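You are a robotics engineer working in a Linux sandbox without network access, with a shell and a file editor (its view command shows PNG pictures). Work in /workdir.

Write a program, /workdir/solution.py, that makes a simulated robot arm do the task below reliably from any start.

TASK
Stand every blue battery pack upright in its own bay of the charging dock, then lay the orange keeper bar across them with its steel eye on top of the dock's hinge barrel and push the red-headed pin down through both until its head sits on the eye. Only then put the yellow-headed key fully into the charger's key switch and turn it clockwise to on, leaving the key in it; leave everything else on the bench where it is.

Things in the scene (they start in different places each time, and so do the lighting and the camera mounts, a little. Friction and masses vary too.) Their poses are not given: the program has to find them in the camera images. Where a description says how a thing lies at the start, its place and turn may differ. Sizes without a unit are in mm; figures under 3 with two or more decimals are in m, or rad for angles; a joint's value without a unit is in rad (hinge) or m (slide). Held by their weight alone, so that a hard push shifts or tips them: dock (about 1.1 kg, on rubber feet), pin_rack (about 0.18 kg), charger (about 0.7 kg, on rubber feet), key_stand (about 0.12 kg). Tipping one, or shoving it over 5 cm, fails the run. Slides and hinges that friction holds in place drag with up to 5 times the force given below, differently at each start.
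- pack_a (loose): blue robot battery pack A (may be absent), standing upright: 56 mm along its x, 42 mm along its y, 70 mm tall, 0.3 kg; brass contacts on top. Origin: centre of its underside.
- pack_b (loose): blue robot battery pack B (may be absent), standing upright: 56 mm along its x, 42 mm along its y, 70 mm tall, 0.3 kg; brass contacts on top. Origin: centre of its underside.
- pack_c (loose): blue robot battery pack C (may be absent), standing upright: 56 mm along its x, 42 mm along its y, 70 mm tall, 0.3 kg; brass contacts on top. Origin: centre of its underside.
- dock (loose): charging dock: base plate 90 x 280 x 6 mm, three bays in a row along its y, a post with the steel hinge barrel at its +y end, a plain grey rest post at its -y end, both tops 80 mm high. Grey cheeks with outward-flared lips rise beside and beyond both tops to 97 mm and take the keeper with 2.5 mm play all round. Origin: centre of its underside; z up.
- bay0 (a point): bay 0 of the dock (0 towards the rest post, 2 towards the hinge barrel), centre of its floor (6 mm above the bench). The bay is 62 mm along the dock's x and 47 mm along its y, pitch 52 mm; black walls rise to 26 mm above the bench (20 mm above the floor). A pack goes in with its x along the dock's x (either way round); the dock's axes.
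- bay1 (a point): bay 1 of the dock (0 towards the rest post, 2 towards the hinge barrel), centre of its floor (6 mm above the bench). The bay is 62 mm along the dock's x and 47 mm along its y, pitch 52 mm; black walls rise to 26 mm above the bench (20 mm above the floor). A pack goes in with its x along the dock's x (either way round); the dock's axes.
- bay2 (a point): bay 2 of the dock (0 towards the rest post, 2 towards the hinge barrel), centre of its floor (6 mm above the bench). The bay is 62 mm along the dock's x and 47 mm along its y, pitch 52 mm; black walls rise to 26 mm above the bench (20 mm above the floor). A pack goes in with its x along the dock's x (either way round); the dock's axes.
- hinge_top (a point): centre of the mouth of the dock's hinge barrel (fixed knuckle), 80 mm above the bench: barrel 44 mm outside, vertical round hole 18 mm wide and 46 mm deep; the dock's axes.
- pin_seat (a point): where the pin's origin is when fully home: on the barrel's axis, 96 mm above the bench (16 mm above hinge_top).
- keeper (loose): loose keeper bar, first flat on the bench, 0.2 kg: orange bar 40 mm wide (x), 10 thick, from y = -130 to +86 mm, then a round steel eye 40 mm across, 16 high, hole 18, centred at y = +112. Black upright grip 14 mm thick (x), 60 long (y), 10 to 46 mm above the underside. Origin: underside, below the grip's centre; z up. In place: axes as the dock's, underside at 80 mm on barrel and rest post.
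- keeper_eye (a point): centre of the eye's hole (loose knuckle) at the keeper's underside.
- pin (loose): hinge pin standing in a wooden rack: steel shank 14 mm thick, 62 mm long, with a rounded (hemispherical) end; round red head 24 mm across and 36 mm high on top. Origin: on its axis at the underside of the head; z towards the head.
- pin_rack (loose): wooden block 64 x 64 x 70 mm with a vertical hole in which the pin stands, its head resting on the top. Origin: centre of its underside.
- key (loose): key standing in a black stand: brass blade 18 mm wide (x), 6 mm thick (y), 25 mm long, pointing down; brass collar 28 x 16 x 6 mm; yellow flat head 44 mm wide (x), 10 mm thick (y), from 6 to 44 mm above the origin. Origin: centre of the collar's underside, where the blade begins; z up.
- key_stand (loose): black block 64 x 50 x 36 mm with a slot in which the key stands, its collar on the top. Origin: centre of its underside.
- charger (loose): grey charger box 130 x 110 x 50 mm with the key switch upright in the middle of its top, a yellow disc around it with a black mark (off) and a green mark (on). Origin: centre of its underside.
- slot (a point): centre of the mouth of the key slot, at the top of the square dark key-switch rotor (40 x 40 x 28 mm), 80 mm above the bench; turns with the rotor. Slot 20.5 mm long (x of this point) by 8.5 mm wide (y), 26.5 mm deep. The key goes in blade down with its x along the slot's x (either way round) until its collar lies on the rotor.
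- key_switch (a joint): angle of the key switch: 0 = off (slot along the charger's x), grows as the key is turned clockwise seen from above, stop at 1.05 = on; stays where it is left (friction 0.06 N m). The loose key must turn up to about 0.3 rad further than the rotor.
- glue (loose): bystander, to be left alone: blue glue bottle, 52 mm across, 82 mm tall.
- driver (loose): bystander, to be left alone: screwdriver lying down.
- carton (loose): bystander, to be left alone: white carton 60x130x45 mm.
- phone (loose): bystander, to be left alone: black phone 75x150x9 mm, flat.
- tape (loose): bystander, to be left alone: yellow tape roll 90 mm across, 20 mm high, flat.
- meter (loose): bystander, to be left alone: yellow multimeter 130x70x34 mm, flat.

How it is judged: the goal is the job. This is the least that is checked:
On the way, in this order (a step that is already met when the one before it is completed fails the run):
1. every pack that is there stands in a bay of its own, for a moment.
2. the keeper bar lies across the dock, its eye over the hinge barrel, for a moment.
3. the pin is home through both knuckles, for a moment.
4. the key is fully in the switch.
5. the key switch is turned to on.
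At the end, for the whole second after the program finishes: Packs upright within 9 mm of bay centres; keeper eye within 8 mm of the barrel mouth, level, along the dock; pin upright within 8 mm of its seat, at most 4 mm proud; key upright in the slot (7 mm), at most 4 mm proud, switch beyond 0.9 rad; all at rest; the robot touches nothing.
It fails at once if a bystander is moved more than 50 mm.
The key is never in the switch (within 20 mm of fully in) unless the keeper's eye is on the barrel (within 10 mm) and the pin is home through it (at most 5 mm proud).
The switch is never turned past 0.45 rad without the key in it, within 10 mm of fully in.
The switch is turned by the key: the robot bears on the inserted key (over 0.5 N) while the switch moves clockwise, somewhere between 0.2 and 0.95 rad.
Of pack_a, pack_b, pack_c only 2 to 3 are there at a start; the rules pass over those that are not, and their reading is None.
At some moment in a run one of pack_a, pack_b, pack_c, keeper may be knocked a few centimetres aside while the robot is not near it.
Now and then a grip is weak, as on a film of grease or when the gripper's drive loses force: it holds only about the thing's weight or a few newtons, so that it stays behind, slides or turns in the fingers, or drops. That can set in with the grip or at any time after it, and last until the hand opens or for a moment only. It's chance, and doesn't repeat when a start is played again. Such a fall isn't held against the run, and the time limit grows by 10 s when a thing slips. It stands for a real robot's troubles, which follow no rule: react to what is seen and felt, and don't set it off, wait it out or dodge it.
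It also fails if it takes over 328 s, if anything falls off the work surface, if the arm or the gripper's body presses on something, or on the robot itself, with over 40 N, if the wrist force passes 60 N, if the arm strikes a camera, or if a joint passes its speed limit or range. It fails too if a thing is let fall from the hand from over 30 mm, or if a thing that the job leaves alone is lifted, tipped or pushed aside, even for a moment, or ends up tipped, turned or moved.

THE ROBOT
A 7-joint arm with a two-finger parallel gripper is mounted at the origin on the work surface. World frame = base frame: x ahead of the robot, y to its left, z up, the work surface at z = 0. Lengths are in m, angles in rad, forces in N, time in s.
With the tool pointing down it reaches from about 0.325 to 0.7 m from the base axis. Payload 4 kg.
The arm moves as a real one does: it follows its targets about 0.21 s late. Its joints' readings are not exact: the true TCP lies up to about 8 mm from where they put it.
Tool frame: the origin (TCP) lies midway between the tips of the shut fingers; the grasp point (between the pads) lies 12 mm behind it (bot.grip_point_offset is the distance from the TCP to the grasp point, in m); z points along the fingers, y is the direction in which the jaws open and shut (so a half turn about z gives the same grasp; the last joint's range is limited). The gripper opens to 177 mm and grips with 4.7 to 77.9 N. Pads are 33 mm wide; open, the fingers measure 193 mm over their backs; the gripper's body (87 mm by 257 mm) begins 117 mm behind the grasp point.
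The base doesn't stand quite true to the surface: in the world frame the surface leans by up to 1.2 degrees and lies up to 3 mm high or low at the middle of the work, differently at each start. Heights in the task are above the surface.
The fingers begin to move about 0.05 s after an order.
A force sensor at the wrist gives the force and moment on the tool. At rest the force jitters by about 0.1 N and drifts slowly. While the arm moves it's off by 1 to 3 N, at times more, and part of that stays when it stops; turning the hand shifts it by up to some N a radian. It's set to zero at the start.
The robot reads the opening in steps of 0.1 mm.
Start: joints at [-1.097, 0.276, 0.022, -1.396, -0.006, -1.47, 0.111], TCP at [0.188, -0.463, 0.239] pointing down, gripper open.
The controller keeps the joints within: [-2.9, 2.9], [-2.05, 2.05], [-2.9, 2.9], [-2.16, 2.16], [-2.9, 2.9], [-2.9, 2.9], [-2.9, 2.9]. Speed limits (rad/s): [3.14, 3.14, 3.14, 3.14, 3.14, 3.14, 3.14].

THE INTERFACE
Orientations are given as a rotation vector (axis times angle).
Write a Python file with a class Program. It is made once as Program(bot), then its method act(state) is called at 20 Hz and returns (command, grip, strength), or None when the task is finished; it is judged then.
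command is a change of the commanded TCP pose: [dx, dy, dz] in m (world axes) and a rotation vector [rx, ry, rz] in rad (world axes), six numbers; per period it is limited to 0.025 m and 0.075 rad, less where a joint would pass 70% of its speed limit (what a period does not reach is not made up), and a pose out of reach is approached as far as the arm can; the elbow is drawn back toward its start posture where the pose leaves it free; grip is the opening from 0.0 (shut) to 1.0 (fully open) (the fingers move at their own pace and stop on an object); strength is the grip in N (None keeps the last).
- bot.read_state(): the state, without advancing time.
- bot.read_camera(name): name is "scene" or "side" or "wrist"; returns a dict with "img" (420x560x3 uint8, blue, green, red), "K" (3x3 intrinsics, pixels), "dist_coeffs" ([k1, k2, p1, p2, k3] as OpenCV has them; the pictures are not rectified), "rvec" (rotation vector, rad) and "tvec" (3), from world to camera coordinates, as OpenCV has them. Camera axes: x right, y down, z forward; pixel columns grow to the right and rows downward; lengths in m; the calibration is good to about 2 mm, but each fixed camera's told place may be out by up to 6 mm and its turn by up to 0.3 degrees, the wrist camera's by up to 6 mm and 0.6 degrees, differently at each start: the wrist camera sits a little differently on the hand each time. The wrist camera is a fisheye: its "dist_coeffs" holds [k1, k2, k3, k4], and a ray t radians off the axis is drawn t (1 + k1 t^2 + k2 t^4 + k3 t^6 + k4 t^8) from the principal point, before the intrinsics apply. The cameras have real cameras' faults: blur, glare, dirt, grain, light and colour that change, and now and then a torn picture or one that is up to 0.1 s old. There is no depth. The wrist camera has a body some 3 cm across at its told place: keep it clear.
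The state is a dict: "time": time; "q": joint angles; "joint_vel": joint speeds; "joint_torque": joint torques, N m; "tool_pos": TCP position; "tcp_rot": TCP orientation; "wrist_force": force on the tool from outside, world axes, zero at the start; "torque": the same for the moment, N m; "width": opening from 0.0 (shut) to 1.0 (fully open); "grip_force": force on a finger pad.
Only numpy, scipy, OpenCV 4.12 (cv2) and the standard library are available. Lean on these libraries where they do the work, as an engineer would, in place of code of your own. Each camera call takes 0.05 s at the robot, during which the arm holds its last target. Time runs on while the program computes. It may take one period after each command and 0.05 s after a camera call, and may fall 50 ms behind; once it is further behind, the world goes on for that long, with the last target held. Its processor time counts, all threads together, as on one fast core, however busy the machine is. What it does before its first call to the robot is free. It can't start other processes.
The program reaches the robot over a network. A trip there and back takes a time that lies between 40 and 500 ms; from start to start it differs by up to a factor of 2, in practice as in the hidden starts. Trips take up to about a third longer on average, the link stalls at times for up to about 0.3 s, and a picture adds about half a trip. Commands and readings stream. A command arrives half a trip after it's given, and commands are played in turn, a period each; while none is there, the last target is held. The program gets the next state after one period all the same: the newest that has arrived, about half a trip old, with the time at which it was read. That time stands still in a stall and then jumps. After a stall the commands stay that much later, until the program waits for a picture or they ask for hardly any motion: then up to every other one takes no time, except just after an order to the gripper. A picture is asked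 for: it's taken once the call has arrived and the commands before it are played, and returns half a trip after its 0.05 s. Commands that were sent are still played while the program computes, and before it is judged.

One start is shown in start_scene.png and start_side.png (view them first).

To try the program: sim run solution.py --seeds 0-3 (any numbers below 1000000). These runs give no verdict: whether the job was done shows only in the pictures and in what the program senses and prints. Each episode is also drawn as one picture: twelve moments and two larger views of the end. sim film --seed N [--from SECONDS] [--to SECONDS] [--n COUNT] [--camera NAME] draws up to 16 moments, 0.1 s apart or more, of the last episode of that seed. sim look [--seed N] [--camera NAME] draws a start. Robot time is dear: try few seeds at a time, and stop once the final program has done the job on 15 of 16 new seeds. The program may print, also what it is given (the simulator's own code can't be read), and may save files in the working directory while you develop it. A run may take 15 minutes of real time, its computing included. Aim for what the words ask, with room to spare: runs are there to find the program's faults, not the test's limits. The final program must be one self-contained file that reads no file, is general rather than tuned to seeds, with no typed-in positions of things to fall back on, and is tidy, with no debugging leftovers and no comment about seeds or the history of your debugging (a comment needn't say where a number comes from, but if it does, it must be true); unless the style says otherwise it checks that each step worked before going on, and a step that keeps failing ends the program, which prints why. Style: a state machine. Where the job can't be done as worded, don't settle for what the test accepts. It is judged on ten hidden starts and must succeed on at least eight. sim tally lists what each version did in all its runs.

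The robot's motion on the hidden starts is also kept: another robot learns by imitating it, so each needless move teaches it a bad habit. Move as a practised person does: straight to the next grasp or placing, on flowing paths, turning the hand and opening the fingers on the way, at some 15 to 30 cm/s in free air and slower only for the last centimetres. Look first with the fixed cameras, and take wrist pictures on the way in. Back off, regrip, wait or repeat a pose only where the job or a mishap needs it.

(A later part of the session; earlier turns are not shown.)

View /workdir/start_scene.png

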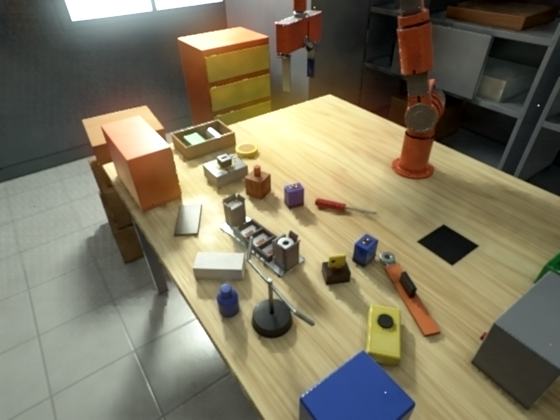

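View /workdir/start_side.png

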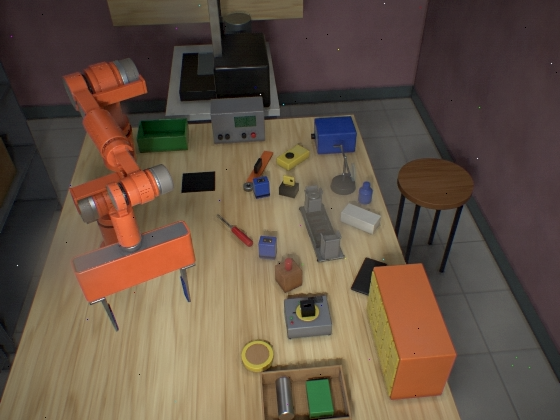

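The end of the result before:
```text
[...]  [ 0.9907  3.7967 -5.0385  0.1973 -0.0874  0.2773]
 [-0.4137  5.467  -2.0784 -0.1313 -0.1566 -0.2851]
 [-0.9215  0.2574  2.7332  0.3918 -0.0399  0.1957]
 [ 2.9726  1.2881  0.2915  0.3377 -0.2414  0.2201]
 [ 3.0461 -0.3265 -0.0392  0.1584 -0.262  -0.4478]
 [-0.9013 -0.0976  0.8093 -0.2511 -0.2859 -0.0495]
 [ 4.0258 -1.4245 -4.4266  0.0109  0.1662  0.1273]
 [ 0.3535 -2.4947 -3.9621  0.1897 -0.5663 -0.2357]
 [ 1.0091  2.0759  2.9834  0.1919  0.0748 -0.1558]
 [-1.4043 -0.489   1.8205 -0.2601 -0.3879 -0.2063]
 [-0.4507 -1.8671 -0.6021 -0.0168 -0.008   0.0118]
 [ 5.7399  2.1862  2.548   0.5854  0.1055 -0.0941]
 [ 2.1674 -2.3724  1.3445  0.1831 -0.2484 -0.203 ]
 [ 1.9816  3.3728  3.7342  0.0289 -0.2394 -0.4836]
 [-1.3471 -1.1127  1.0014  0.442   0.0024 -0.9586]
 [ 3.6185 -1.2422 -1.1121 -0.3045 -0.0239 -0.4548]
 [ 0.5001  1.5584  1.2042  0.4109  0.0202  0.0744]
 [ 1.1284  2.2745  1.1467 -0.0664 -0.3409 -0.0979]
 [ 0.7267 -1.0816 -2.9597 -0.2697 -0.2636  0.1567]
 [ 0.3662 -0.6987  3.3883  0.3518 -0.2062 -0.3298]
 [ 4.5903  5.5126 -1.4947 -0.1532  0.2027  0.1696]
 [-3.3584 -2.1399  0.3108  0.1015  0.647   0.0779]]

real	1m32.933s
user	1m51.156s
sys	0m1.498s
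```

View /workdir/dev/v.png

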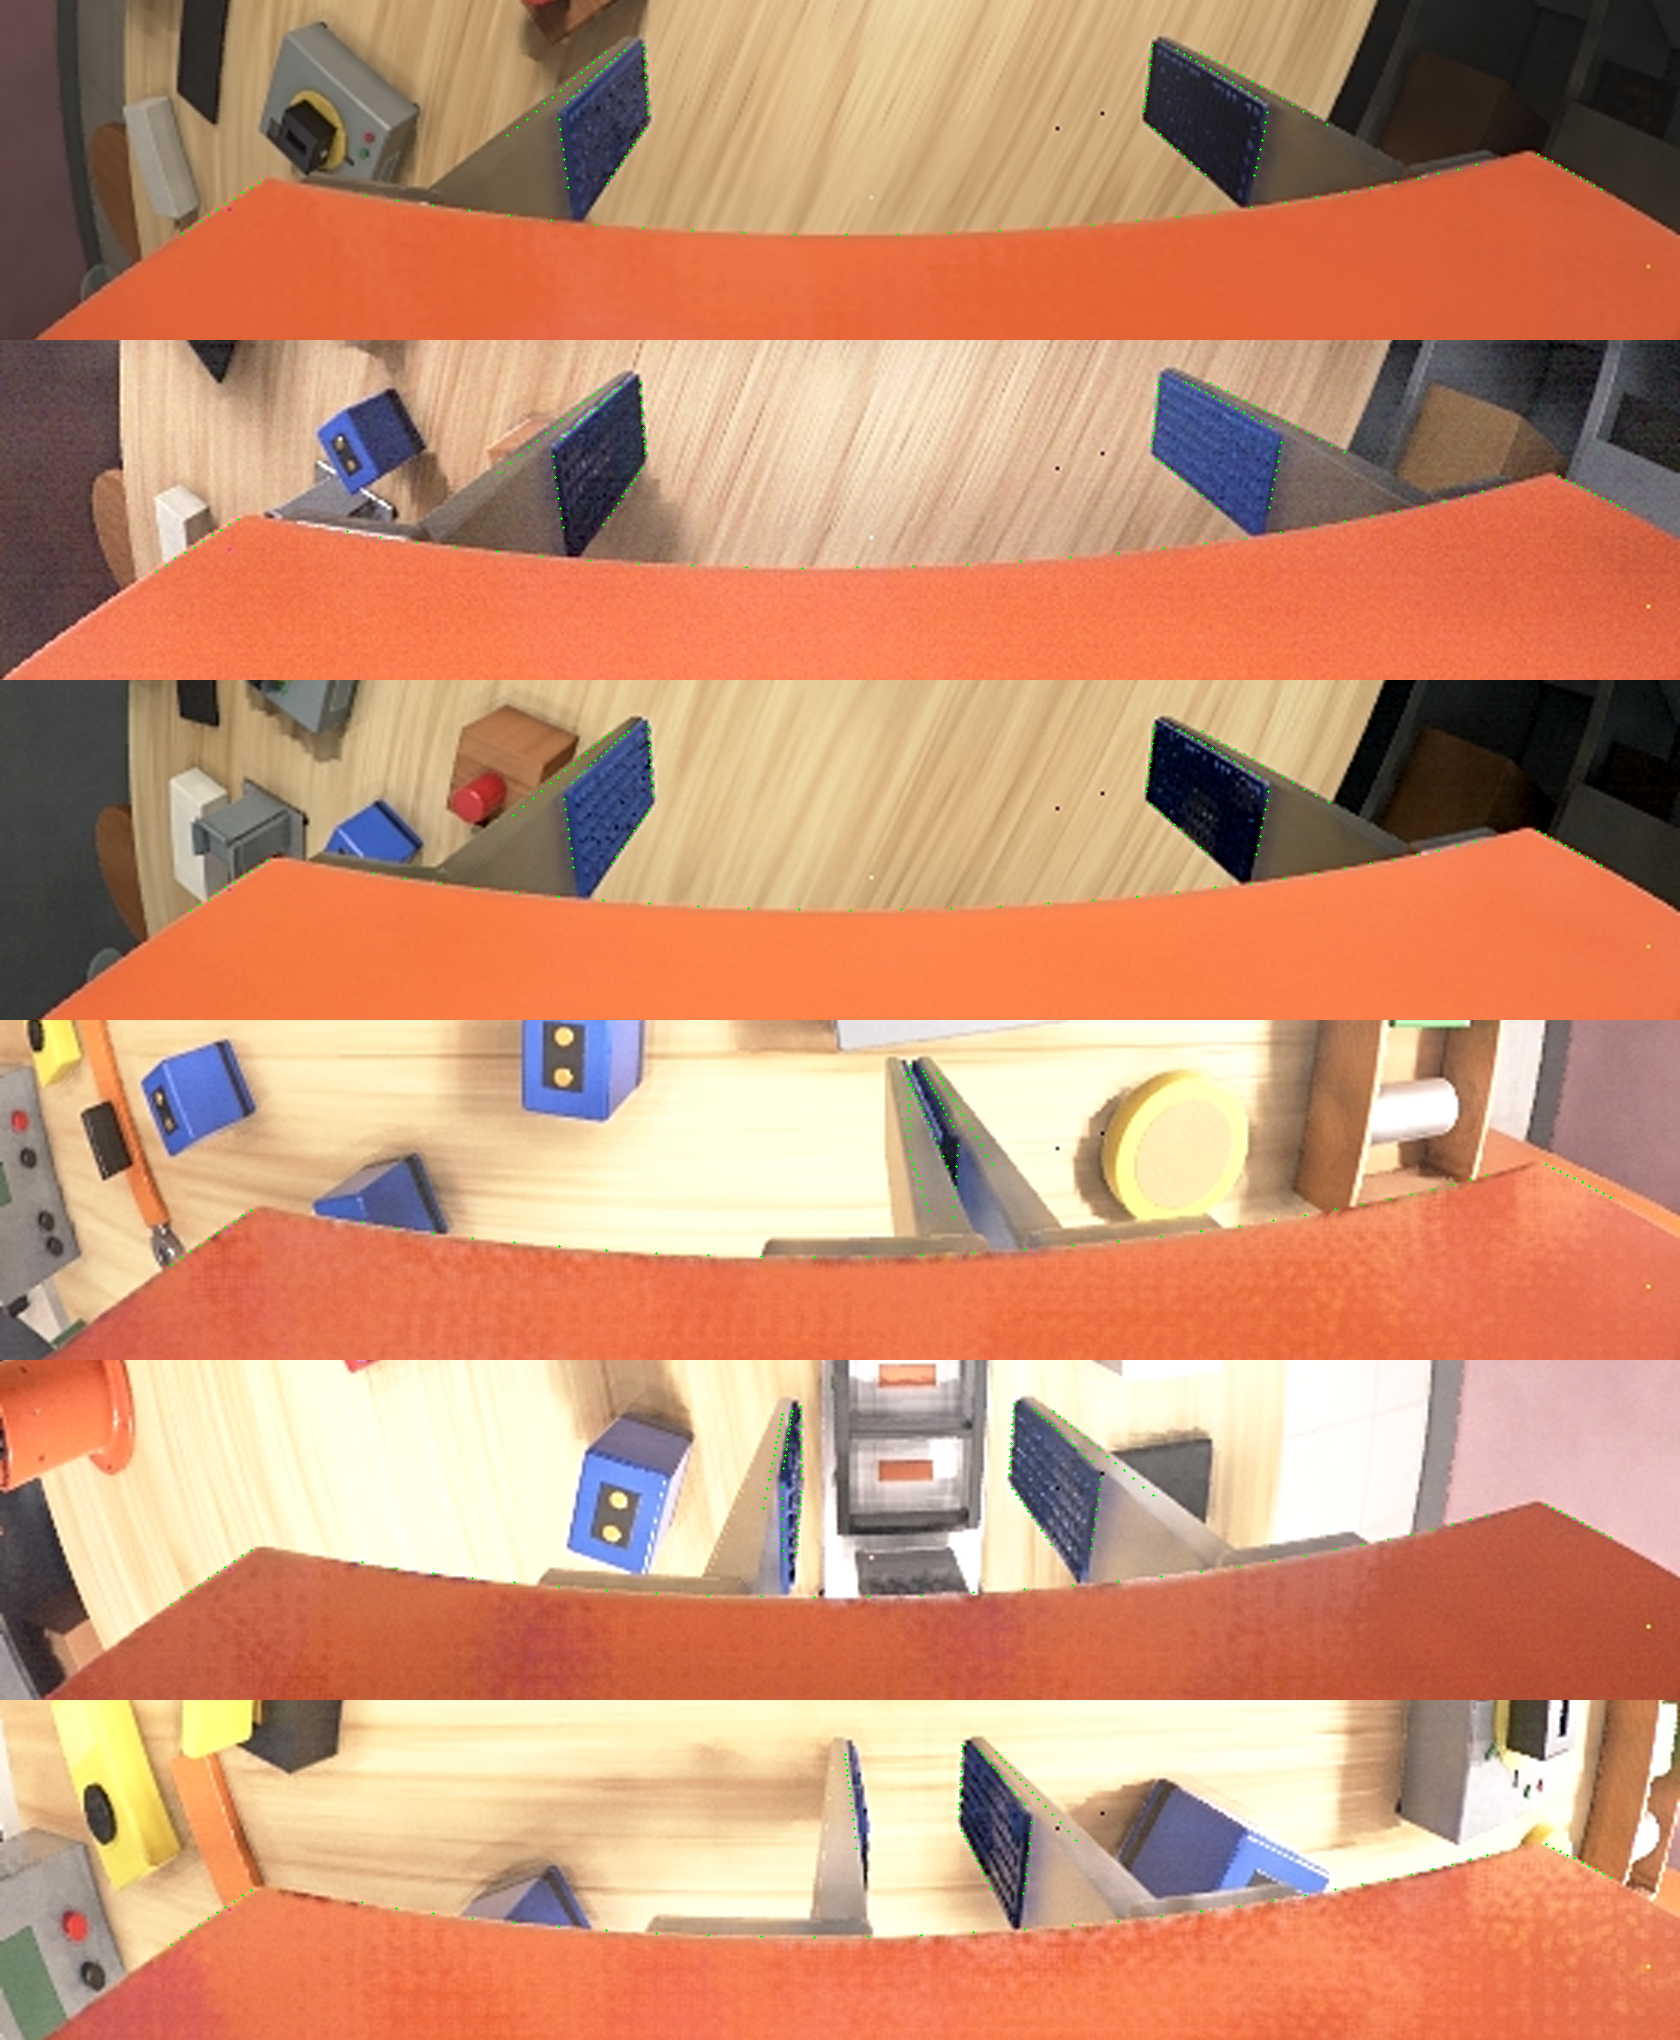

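```bash
cd /workdir/dev; cat > p2_models.py <<'EOF'


BAY_Y = (-52, 0, 52)
HINGE_Y = 112
SHAPES = {
    "pack": Shape([box(56, 42, (0, 70), 2), Outline(rectangle(32, 20, 70.3))]),
    "dock": Shape([box(90, 280, (0, 6)),
                   *[box((x, x + 5), 161, (6, 26), drawn=False) for x in (-36, 31)],
                   *[box(72, (y, y + 5), (6, 26), drawn=False) for y in (-80.5, -28.5, 23.5, 75.5)],
                   Outline(rectangle(72, 161, 26)),
                   *[Outline(rectangle(62, (y - 23.5, y + 23.5), 26)) for y in BAY_Y],
                   *[Outline(rectangle(30, (y - 6, y + 6), 6.5)) for y in BAY_Y],
                   box(56,(86,138),(6,70),drawn=False), box(56,(-138,-100),(6,80),drawn=False),
                   Outline(circle(44, 80, y=HINGE_Y)), Outline(circle(18, 80, y=HINGE_Y))]),
    "keeper": Shape([box(40, (-130, 86), (0, 10), 1), box(14, 60, (10, 46), 1.5), cylinder(40, (0, 16), 112),
                     Outline(circle(18, 16, y=112))]),
    "rack": Shape([box(64, 64, (0, 70))]),
    "pin": Shape([cylinder(24, (0, 36)), Solid(circle(14, 0) + circle(14, -55) + circle(10, -60) + [(0, 0, -62)])]),
    "stand": Shape([box(64, 50, (0, 36))]),
    "key": Shape([box(44, 10, (6, 44), 3), box(28, 16, (0, 6)), box(18, 6, (-25, 0))]),
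    "charger": Shape([box(130, 110, (0, 50), 1), Outline(circle(64, 51))]),
    "rotor": Shape([box(40, 40, (-28, 0)), Outline(rectangle(20.5, 8.5, 0))]),
}


@lru_cache(maxsize=None)
def hand_shape(opening):
    """The gripper in the tool frame, at an opening in mm."""
    parts = [box(51.6, 236.4, (-215, -149.4), drawn=False),
             Outline([(25.8, -118.2, -175), (25.8, -118.2, -149.4), (25.8, 118.2, -149.4), (25.8, 118.2, -175)],
                     X, closed=False)]
    for side in (-1, 1):
        face = side * opening / 2
        back = face + side * 2
        parts += [Solid([(x, face + side * y, z) for x in (-16, 16)
                         for y, z in ((0.5, -5), (8, -5), (0.5, -150), (22, -150))], drawn=False),
                  Outline([(-15.5, face, -58), (-15.5, face, -4.9), (15.5, face, -4.9)], -side * Y, closed=False),
                  Outline([(14.9, back, -18), (14.9, back, -78), (-6, back, -78)], -side * Y, closed=False)]
    return Shape(parts)
EOF
sed -i 's/^import cv2/from functools import lru_cache\n\nimport cv2/' p1_geom.py
cat > p4_world.py <<'EOF'


# ---------------------------------------------------------------- what is where

def spread(shift, turn):
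    """Standard deviations of a twist, from mm and degrees."""
    return np.r_[np.ones(3) * shift * MM, np.ones(3) * turn * DEG]


class Frame:
    """A pose relative to a parent frame. Its error, a twist, is part of the World's filter."""

    def __init__(self, slot, kind):
        self.slot, self.kind = slot, kind
        self.shape = SHAPES.get(kind)
        self.parent, self.local = None, np.eye(4)

    @property
    def pose(self):
        return self.parent.pose @ self.local if self.parent else self.local


class World:
    """One Kalman filter over the things' poses, the bench's lean, the cameras' mounts and the arm's errors."""

    SIZE = 160

    def __init__(self):
        self.P = np.zeros((self.SIZE, self.SIZE))
        self.joint_errors = np.zeros(7)
        self.P[:7, :7] = np.eye(7) * 0.004 ** 2
        self.frames, self.things, self.cameras = [], [], {}
        self.bench = self.add("bench", None, np.eye(4), spread((0.01, 0.01, 3), (0.6, 0.6, 0.001)), Z * 0)
        self.bench.local = pose((0.5, 0, 0))
        self.hand = self.add("hand", None, np.eye(4), spread(1, 1))
        self.mount = None
        self.q = None

    def add(self, kind, parent, local, sigma, _=None):
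        frame = Frame(slice(7 + 6 * len(self.frames), 13 + 6 * len(self.frames)), kind)
        self.frames.append(frame)
        if frame.shape:
            self.things.append(frame)
        self.reset(frame, parent, local, np.diag(sigma ** 2))
        return frame

    def reset(self, frame, parent, local, covariance):
        frame.parent, frame.local = parent, local
        self.P[frame.slot] = self.P[:, frame.slot] = 0
        self.P[frame.slot, frame.slot] = covariance

    def jacobian(self, frame):
        """The frame's world twist as a linear function of the filter's state."""
        J = np.zeros((6, self.SIZE))
        while frame:
            J[:, frame.slot] = adjoint(frame.pose)
            if frame is self.hand:
                J[:, :7] = self.joint_twists
            frame = frame.parent
        return J

    def set_arm(self, reading, q, play=None):
        """Puts the hand where the arm's readings and the estimated joint errors say."""
        self.links, axes = joint_axes(q)
        self.joint_twists = np.c_[np.cross(self.links, axes), axes].T
        error = self.joint_twists @ self.joint_errors
        self.reset(self.hand, None, pose(error[:3], error[3:]) @ reading, np.diag(spread(0.6, 0.08) ** 2))

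    def take_in(self, picture):
        """Makes the picture's moment the present one and returns its camera's frame."""
        state = picture.state
        reading = pose(state["tool_pos"], state["tcp_rot"])
        self.hand.shape = hand_shape(round(state["width"] * 177 * 2) / 2)
        if picture.name == "wrist":
            if self.mount is None:
                self.mount = inverse(reading) @ picture.told
                self.cameras["wrist"] = self.add("camera", self.hand, self.mount, spread(3, 0.3))
            reading = picture.told @ inverse(self.mount)
        elif picture.name not in self.cameras:
            self.cameras[picture.name] = self.add("camera", None, picture.told, spread(3.5, 0.2))
        self.set_arm(reading, state["q"])
        return self.cameras[picture.name]

    def hidden(self, eye, points, ignore=()):
        """Which world points are hidden from the eye by the known things or the hand."""
        hidden = np.zeros(len(points), bool)
        rays = unit(points - eye)
        for other in self.things + [self.hand]:
            if other not in ignore:
                T = inverse(other.pose)
                centre = apply(other.pose, other.shape.centre) - eye
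                near = centre @ centre - (rays @ centre) ** 2 < (other.shape.size + 4 * MM) ** 2
                if near.any():
                    margin = MM * (2.5 if other is self.hand else 0.8)
                    hidden[near] |= other.shape.hides(apply(T, eye), apply(T, points[near]), margin)
        return hidden

    def edges(self, picture, shape, T, reach, ignore=(), limit=500):
        """The Edges of a shape at the world pose T."""
        camera = self.cameras[picture.name].pose
        points, tangents, rim = shape.visible_edges(apply(inverse(T), camera[:3, 3]), limit)
        in_world = apply(T, points)
        keep = ~self.hidden(camera[:3, 3], in_world, ignore) & (apply(inverse(self.bench.pose), in_world)[:, 2] > 2 * MM)
        return Edges(picture, inverse(camera) @ T, points[keep], tangents[keep], rim[keep], reach)

    def measure(self, picture, thing, least=0.4):
        """Fits the thing to the picture and, if it fits, corrects the filter. Returns the share of edges matched."""
        camera = self.cameras[picture.name]
        J = adjoint(inverse(thing.pose)) @ (self.jacobian(thing) - self.jacobian(camera))
        distance = np.linalg.norm(thing.pose[:3, 3] - camera.pose[:3, 3])
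        pixel = max(distance, 0.2) / picture.K[0, 0]
        blur = 0.25 * pixel
        noise = np.diag(np.r_[[blur ** 2] * 3, [(blur / thing.shape.size) ** 2] * 3])
        expected = J @ self.P @ J.T + noise
        scale = np.r_[np.ones(3), [thing.shape.size] * 3] / pixel
        variances, directions = np.linalg.eigh(expected * np.outer(scale, scale))
        reach = np.clip(3 * np.sqrt(variances[-1]) + 3, 4, 25)
        edges = self.edges(picture, thing.shape, thing.pose, reach, [thing])
        self.last = edges
        if edges.count < 15:
            return None
        twist = np.zeros(6)
        root = directions * np.sqrt(variances) / scale[:, None]
        steps = np.zeros(6)
        for width, tolerance in ((1.3, max(0.8, reach / 9)), (0.4, 0.9), (0.15, 0.7)):
            trials = steps + width * SCATTER[:1500 if reach > 6 else 300]
            steps = trials[np.argmax(edges.scores(trials @ root.T, tolerance) - 0.004 * dot(trials, trials))]
        twist, H, b, matched = edges.fit(root @ steps, expected)
        self.twist=twist
        if matched >= least:
            gain = self.P @ J.T @ np.linalg.inv(np.eye(6) + H @ expected)
            self.correct(gain @ b)
            self.P -= gain @ H @ J @ self.P
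            self.P = (self.P + self.P.T) / 2
        return matched

    def correct(self, error):
        self.joint_errors += error[:7]
        twist = self.joint_twists @ error[:7]
        self.hand.local = pose(twist[:3], twist[3:]) @ self.hand.local
        for frame in self.frames:
            frame.local = frame.local @ pose(*np.split(error[frame.slot], 2))


SCATTER = np.vstack([np.zeros(6), np.random.default_rng(0).standard_normal((1499, 6))])
EOF
cat > viz.py <<'EOF'
def overlay(w,p,f=3,things=None):
    im=cv2.resize(p.image,None,fx=f,fy=f,interpolation=cv2.INTER_CUBIC)
    for t in (things or w.things+[w.hand]):
        e=w.edges(p,t.shape,t.pose,3,[t],2000)
        if e.count<8: continue
        ok=(e.peak&(np.abs(e.peak_at)<1)).any(1)
        for u,o in zip(e.pixels,ok): cv2.circle(im,tuple(np.int32(np.round((u*f+(f-1)/2)*8))),6,(0,255,0) if o else (255,0,255),-1,shift=3)
    return im
EOF
cat > t0.py <<'EOF'
from lib import *
exec(''.join(open(f).read() for f in 'p1_geom.py p2_models.py p3_view.py p4_world.py viz.py'.split()))
import time
P=[Picture(*p) for p in pickle.load(open('data/close0.pkl','rb'))['pics']]
w=World()
for i in (0,2,4): w.take_in(P[i])
print('hand',w.measure(P[4],w.hand),w.measure(P[4],w.hand))
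def add(k,x,y,a,z=0,par=None,s=5,sa=4):
    return w.add(k,par or w.bench,pose((x-(0 if par else .5),y,z),(0,0,a*DEG)),spread((s,s,.1),(.05,.05,sa)))
dock=add('dock',.692,-.057,-5); ch=add('charger',.622,-.268,5); ro=add('rotor',0,0,0,.08,ch,.1,.5)
pk=[add('pack',.502,.18,25),add('pack',.436,.02,10),add('pack',.555,-.122,-2)]
kp=add('keeper',.47,.365,100); rk=add('rack',.362,-.272,-20); pin=add('pin',0,0,0,.07,rk,.5,.1); sd=add('stand',.62,.305,-20); key=add('key',0,0,0,.036,sd,.5,2)
S=[]
for i in [2,0]+list(range(7,42,3)):
    p=P[i]; w.take_in(p); t0=time.time(); r=[]
    h0=w.hand.pose.copy()
    for t in w.things:
        m=w.measure(p,t); r.append('%s %s'%(t.kind,'-' if m is None else '%.2f'%m))
    d=inverse(h0)@w.hand.pose
    print(i,' '.join(r),round(time.time()-t0,3),d[:3,3]/MM,rotvec(d[:3,:3])/DEG)
    S.append((p,inverse(w.cameras[p.name].pose),{t.kind:t.pose.copy() for t in w.things},overlay(w,p,2)))
print(w.joint_errors,w.bench.local[:3,3],rotvec(w.bench.local[:3,:3])/DEG)
for t in w.things: print(t.kind,t.pose[:3,3],heading(t.pose)/DEG)
cv2.imwrite('v.png',np.vstack([np.hstack([S[i][3][:620] for i in r]) for r in ((1,4),(6,7),(10,13))]))
def ortho(k,kind,z,xr,yr,res=.25,axis='z'):
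    p,C,Ts,_=S[k]; Yg,Xg=np.meshgrid(np.arange(*yr,res),np.arange(*xr,res))
    Q=np.stack([Xg,Yg,Xg*0+z],-1) if axis=='z' else np.stack([Xg*0+z,Yg,xr[1]+xr[0]-Xg],-1)
    im=sample(p.image,p.project(apply(C@Ts[kind],Q*MM)),cv2.INTER_CUBIC)
    for x in range(xr[0],xr[1],10):
        for y in range(yr[0],yr[1],10): cv2.drawMarker(im,(int((y-yr[0])/res),int((x-xr[0])/res)),(0,160,0) if x%50 or y%50 else (0,0,255),0,5)
    cv2.putText(im,'%s=%g v%d'%(axis,z,k),(5,15),0,.6,(255,0,0),2)
    return im
if __name__=='__main__':
    A=dict(xr=(-50,50),yr=(-150,150))
    B=dict(xr=(-50,50),yr=(70,160)); Cc=dict(xr=(-50,50),yr=(-160,-70))
    cv2.imwrite('v2.png',np.vstack([np.hstack([ortho(6,'dock',26,**A),ortho(8,'dock',97,**B),ortho(6,'dock',97,**Cc)]),np.hstack([ortho(6,'dock',6,**A),ortho(8,'dock',80,**B),ortho(6,'dock',80,**Cc)]),
     np.hstack([ortho(10,'dock',-28,(0,100),(-150,150),axis='x'),ortho(7,'dock',97,**B),ortho(4,'dock',97,**Cc)]),np.hstack([ortho(4,'dock',26,**A),ortho(10,'dock',97,**B),ortho(4,'dock',80,**Cc)])]))
EOF
python3 t0.py
```

View /workdir/dev/v.png

```text
hand 0.9868421052631579 1.0
2 dock 0.86 charger 0.84 rotor 0.92 pack 0.75 pack 0.93 pack 0.96 keeper 0.87 rack 0.68 pin 1.00 stand 0.80 key 0.96 0.159 [-0. -0.  0.] [0. 0. 0.]
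0 dock 0.74 charger 0.85 rotor 0.89 pack 0.87 pack 0.71 pack 0.90 keeper 0.84 rack 0.93 pin 0.91 stand 0.82 key 0.81 0.147 [ 0.  0. -0.] [0. 0. 0.]
7 dock 0.72 charger 0.95 rotor 0.81 pack 0.92 pack 0.96 pack 0.96 keeper 0.88 rack 0.75 pin 0.65 stand 0.69 key - 0.089 [-6.6183 -5.991   3.5004] [ 0.5456 -0.78   -0.2551]
10 dock 0.93 charger 0.90 rotor 1.00 pack 0.95 pack 0.98 pack 0.98 keeper 0.83 rack 1.00 pin 0.91 stand - key - 0.072 [ 0.0553 -2.5144  0.5991] [0.0149 0.2631 0.1993]
13 dock 0.89 charger 0.79 rotor 0.86 pack 0.98 pack 0.98 pack 0.96 keeper 0.93 rack - pin - stand 0.78 key 0.92 0.076 [ 1.0556 -0.5895  0.1856] [-0.1227  0.1284  0.0786]
16 dock 0.88 charger 0.65 rotor 0.89 pack - pack 1.00 pack 0.89 keeper - rack 0.98 pin 1.00 stand - key - 0.063 [0.4979 0.1543 1.7197] [-0.1817 -0.0679  0.0181]
19 dock 0.93 charger 0.89 rotor - pack - pack 0.96 pack 0.94 keeper - rack - pin - stand - key - 0.051 [1.5237 1.0767 0.3149] [-0.1318  0.0219  0.0326]
22 dock 0.87 charger - rotor - pack 0.96 pack 0.98 pack - keeper 0.98 rack - pin - stand - key - 0.053 [ 1.085   2.8306 -1.3707] [-0.2185 -0.0359 -0.0184]
25 dock 0.81 charger - rotor - pack 0.95 pack 1.00 pack - keeper 0.99 rack - pin - stand 0.78 key - 0.053 [ 1.0653  2.4493 -0.8005] [-0.2234 -0.017  -0.0442]
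28 dock 0.89 charger - rotor - pack 0.95 pack 0.99 pack 0.45 keeper 1.00 rack - pin - stand 0.79 key 1.00 0.068 [1.0621 0.7161 0.1634] [-0.0905  0.029   0.018 ]
31 dock 0.86 charger 0.69 rotor 0.90 pack 1.00 pack - pack 0.33 keeper 1.00 rack - pin - stand 0.83 key 0.76 0.066 [ 3.5064 -0.3938 -1.5031] [ 0.0559  0.1448 -0.0881]
34 dock 0.87 charger 0.47 rotor 0.99 pack 1.00 pack - pack 0.56 keeper 1.00 rack - pin - stand 1.00 key 1.00 0.066 [3.2097 0.2294 0.1281] [ 0.0259  0.1567 -0.1299]
37 dock 0.98 charger - rotor - pack 0.77 pack 1.00 pack 0.62 keeper 0.92 rack - pin - stand 1.00 key 0.88 0.061 [ 1.9947 -0.5183 -0.9417] [0.0711 0.1506 0.0021]
40 dock 0.93 charger 0.93 rotor - pack 0.85 pack 0.74 pack 0.29 keeper 0.95 rack 1.00 pin - stand - key - 0.069 [ 0.8106 -1.2881 -0.1588] [ 0.0716 -0.0065  0.1048]
[ 0.0031  0.0007 -0.0017  0.0022 -0.0028  0.0014 -0.0053] [ 0.5    -0.0001  0.002 ] [ 0.7006 -0.0039  0.006 ]
dock [ 0.7046 -0.0672  0.0012] -6.193359426602161
charger [ 0.628  -0.2985 -0.0017] 6.63562564741299
rotor [ 0.6281 -0.2995  0.0784] 6.566917025557308
pack [0.5215 0.175  0.0041] 23.34510518809419
pack [0.4533 0.0132 0.0021] 13.736517704378384
pack [ 0.5605 -0.1338  0.0003] -5.226802203385269
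keeper [0.4728 0.3593 0.0064] 105.51442065713344
rack [ 0.38   -0.3048 -0.0018] -21.471496531621103
pin [ 0.3803 -0.3057  0.0682] -21.472066195431562
stand [0.637  0.2907 0.0055] -18.164323324938703
key [0.637  0.2902 0.0415] -18.057182847264833
```

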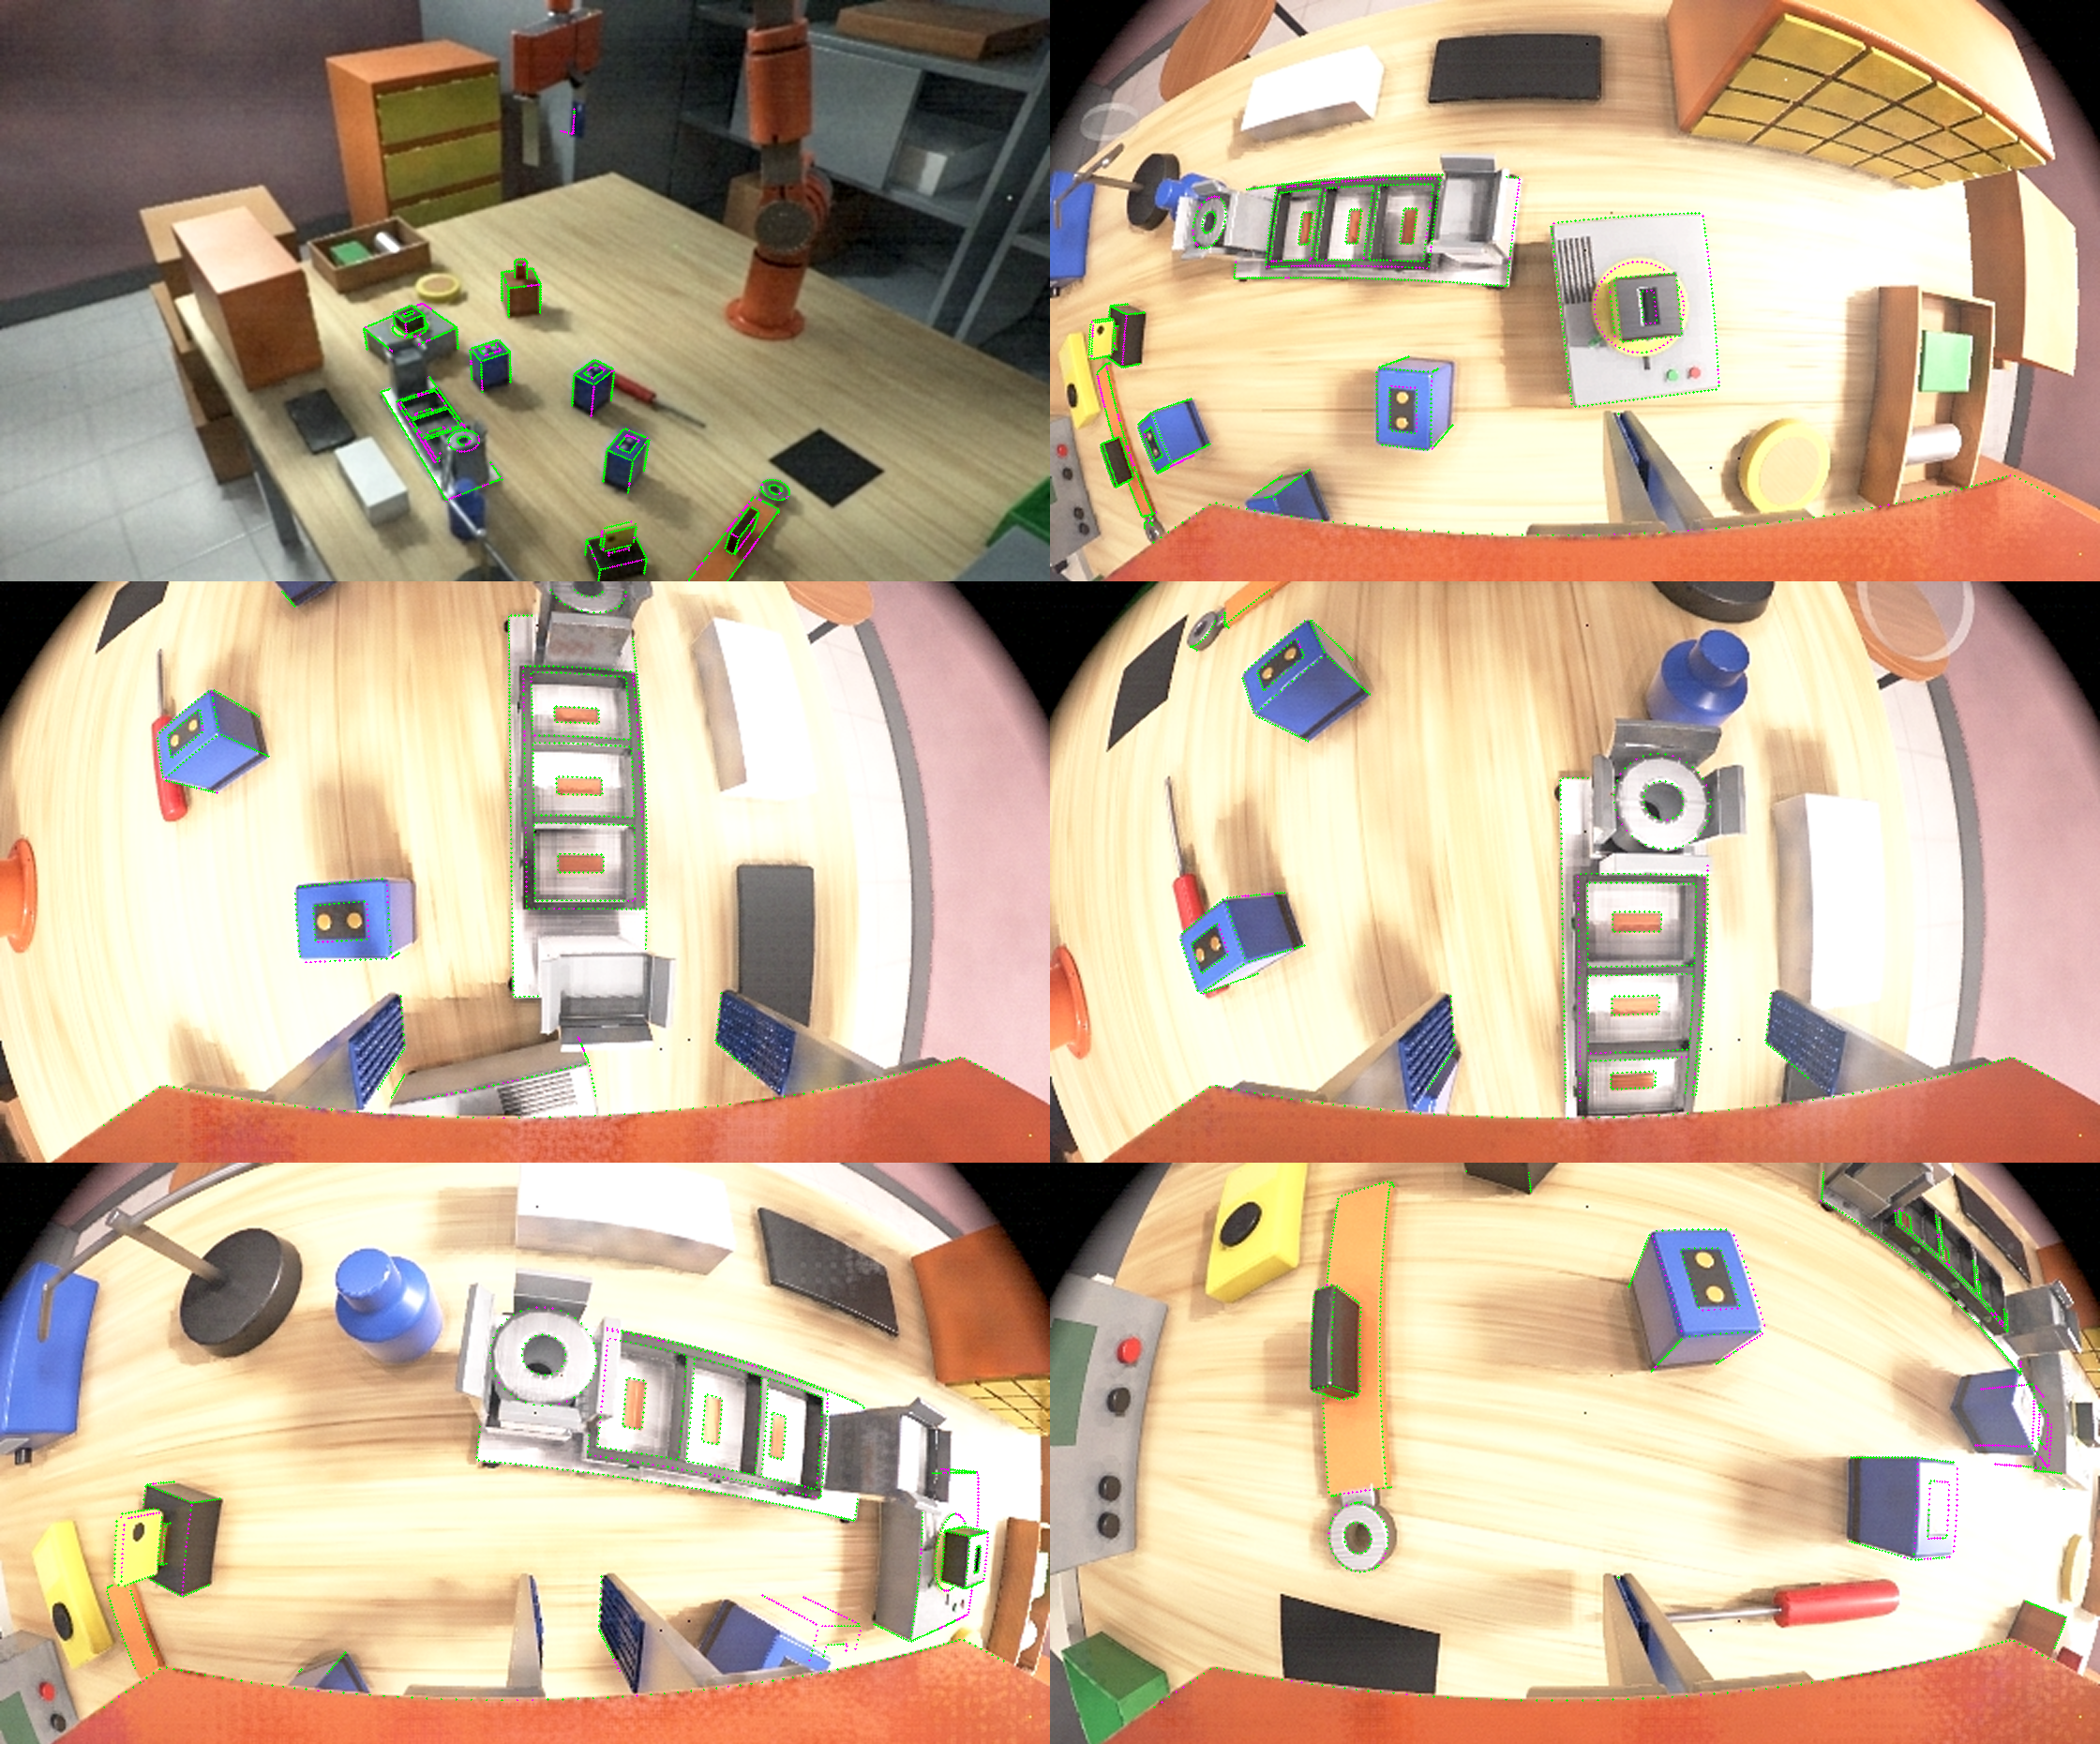

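View /workdir/dev/v2.png

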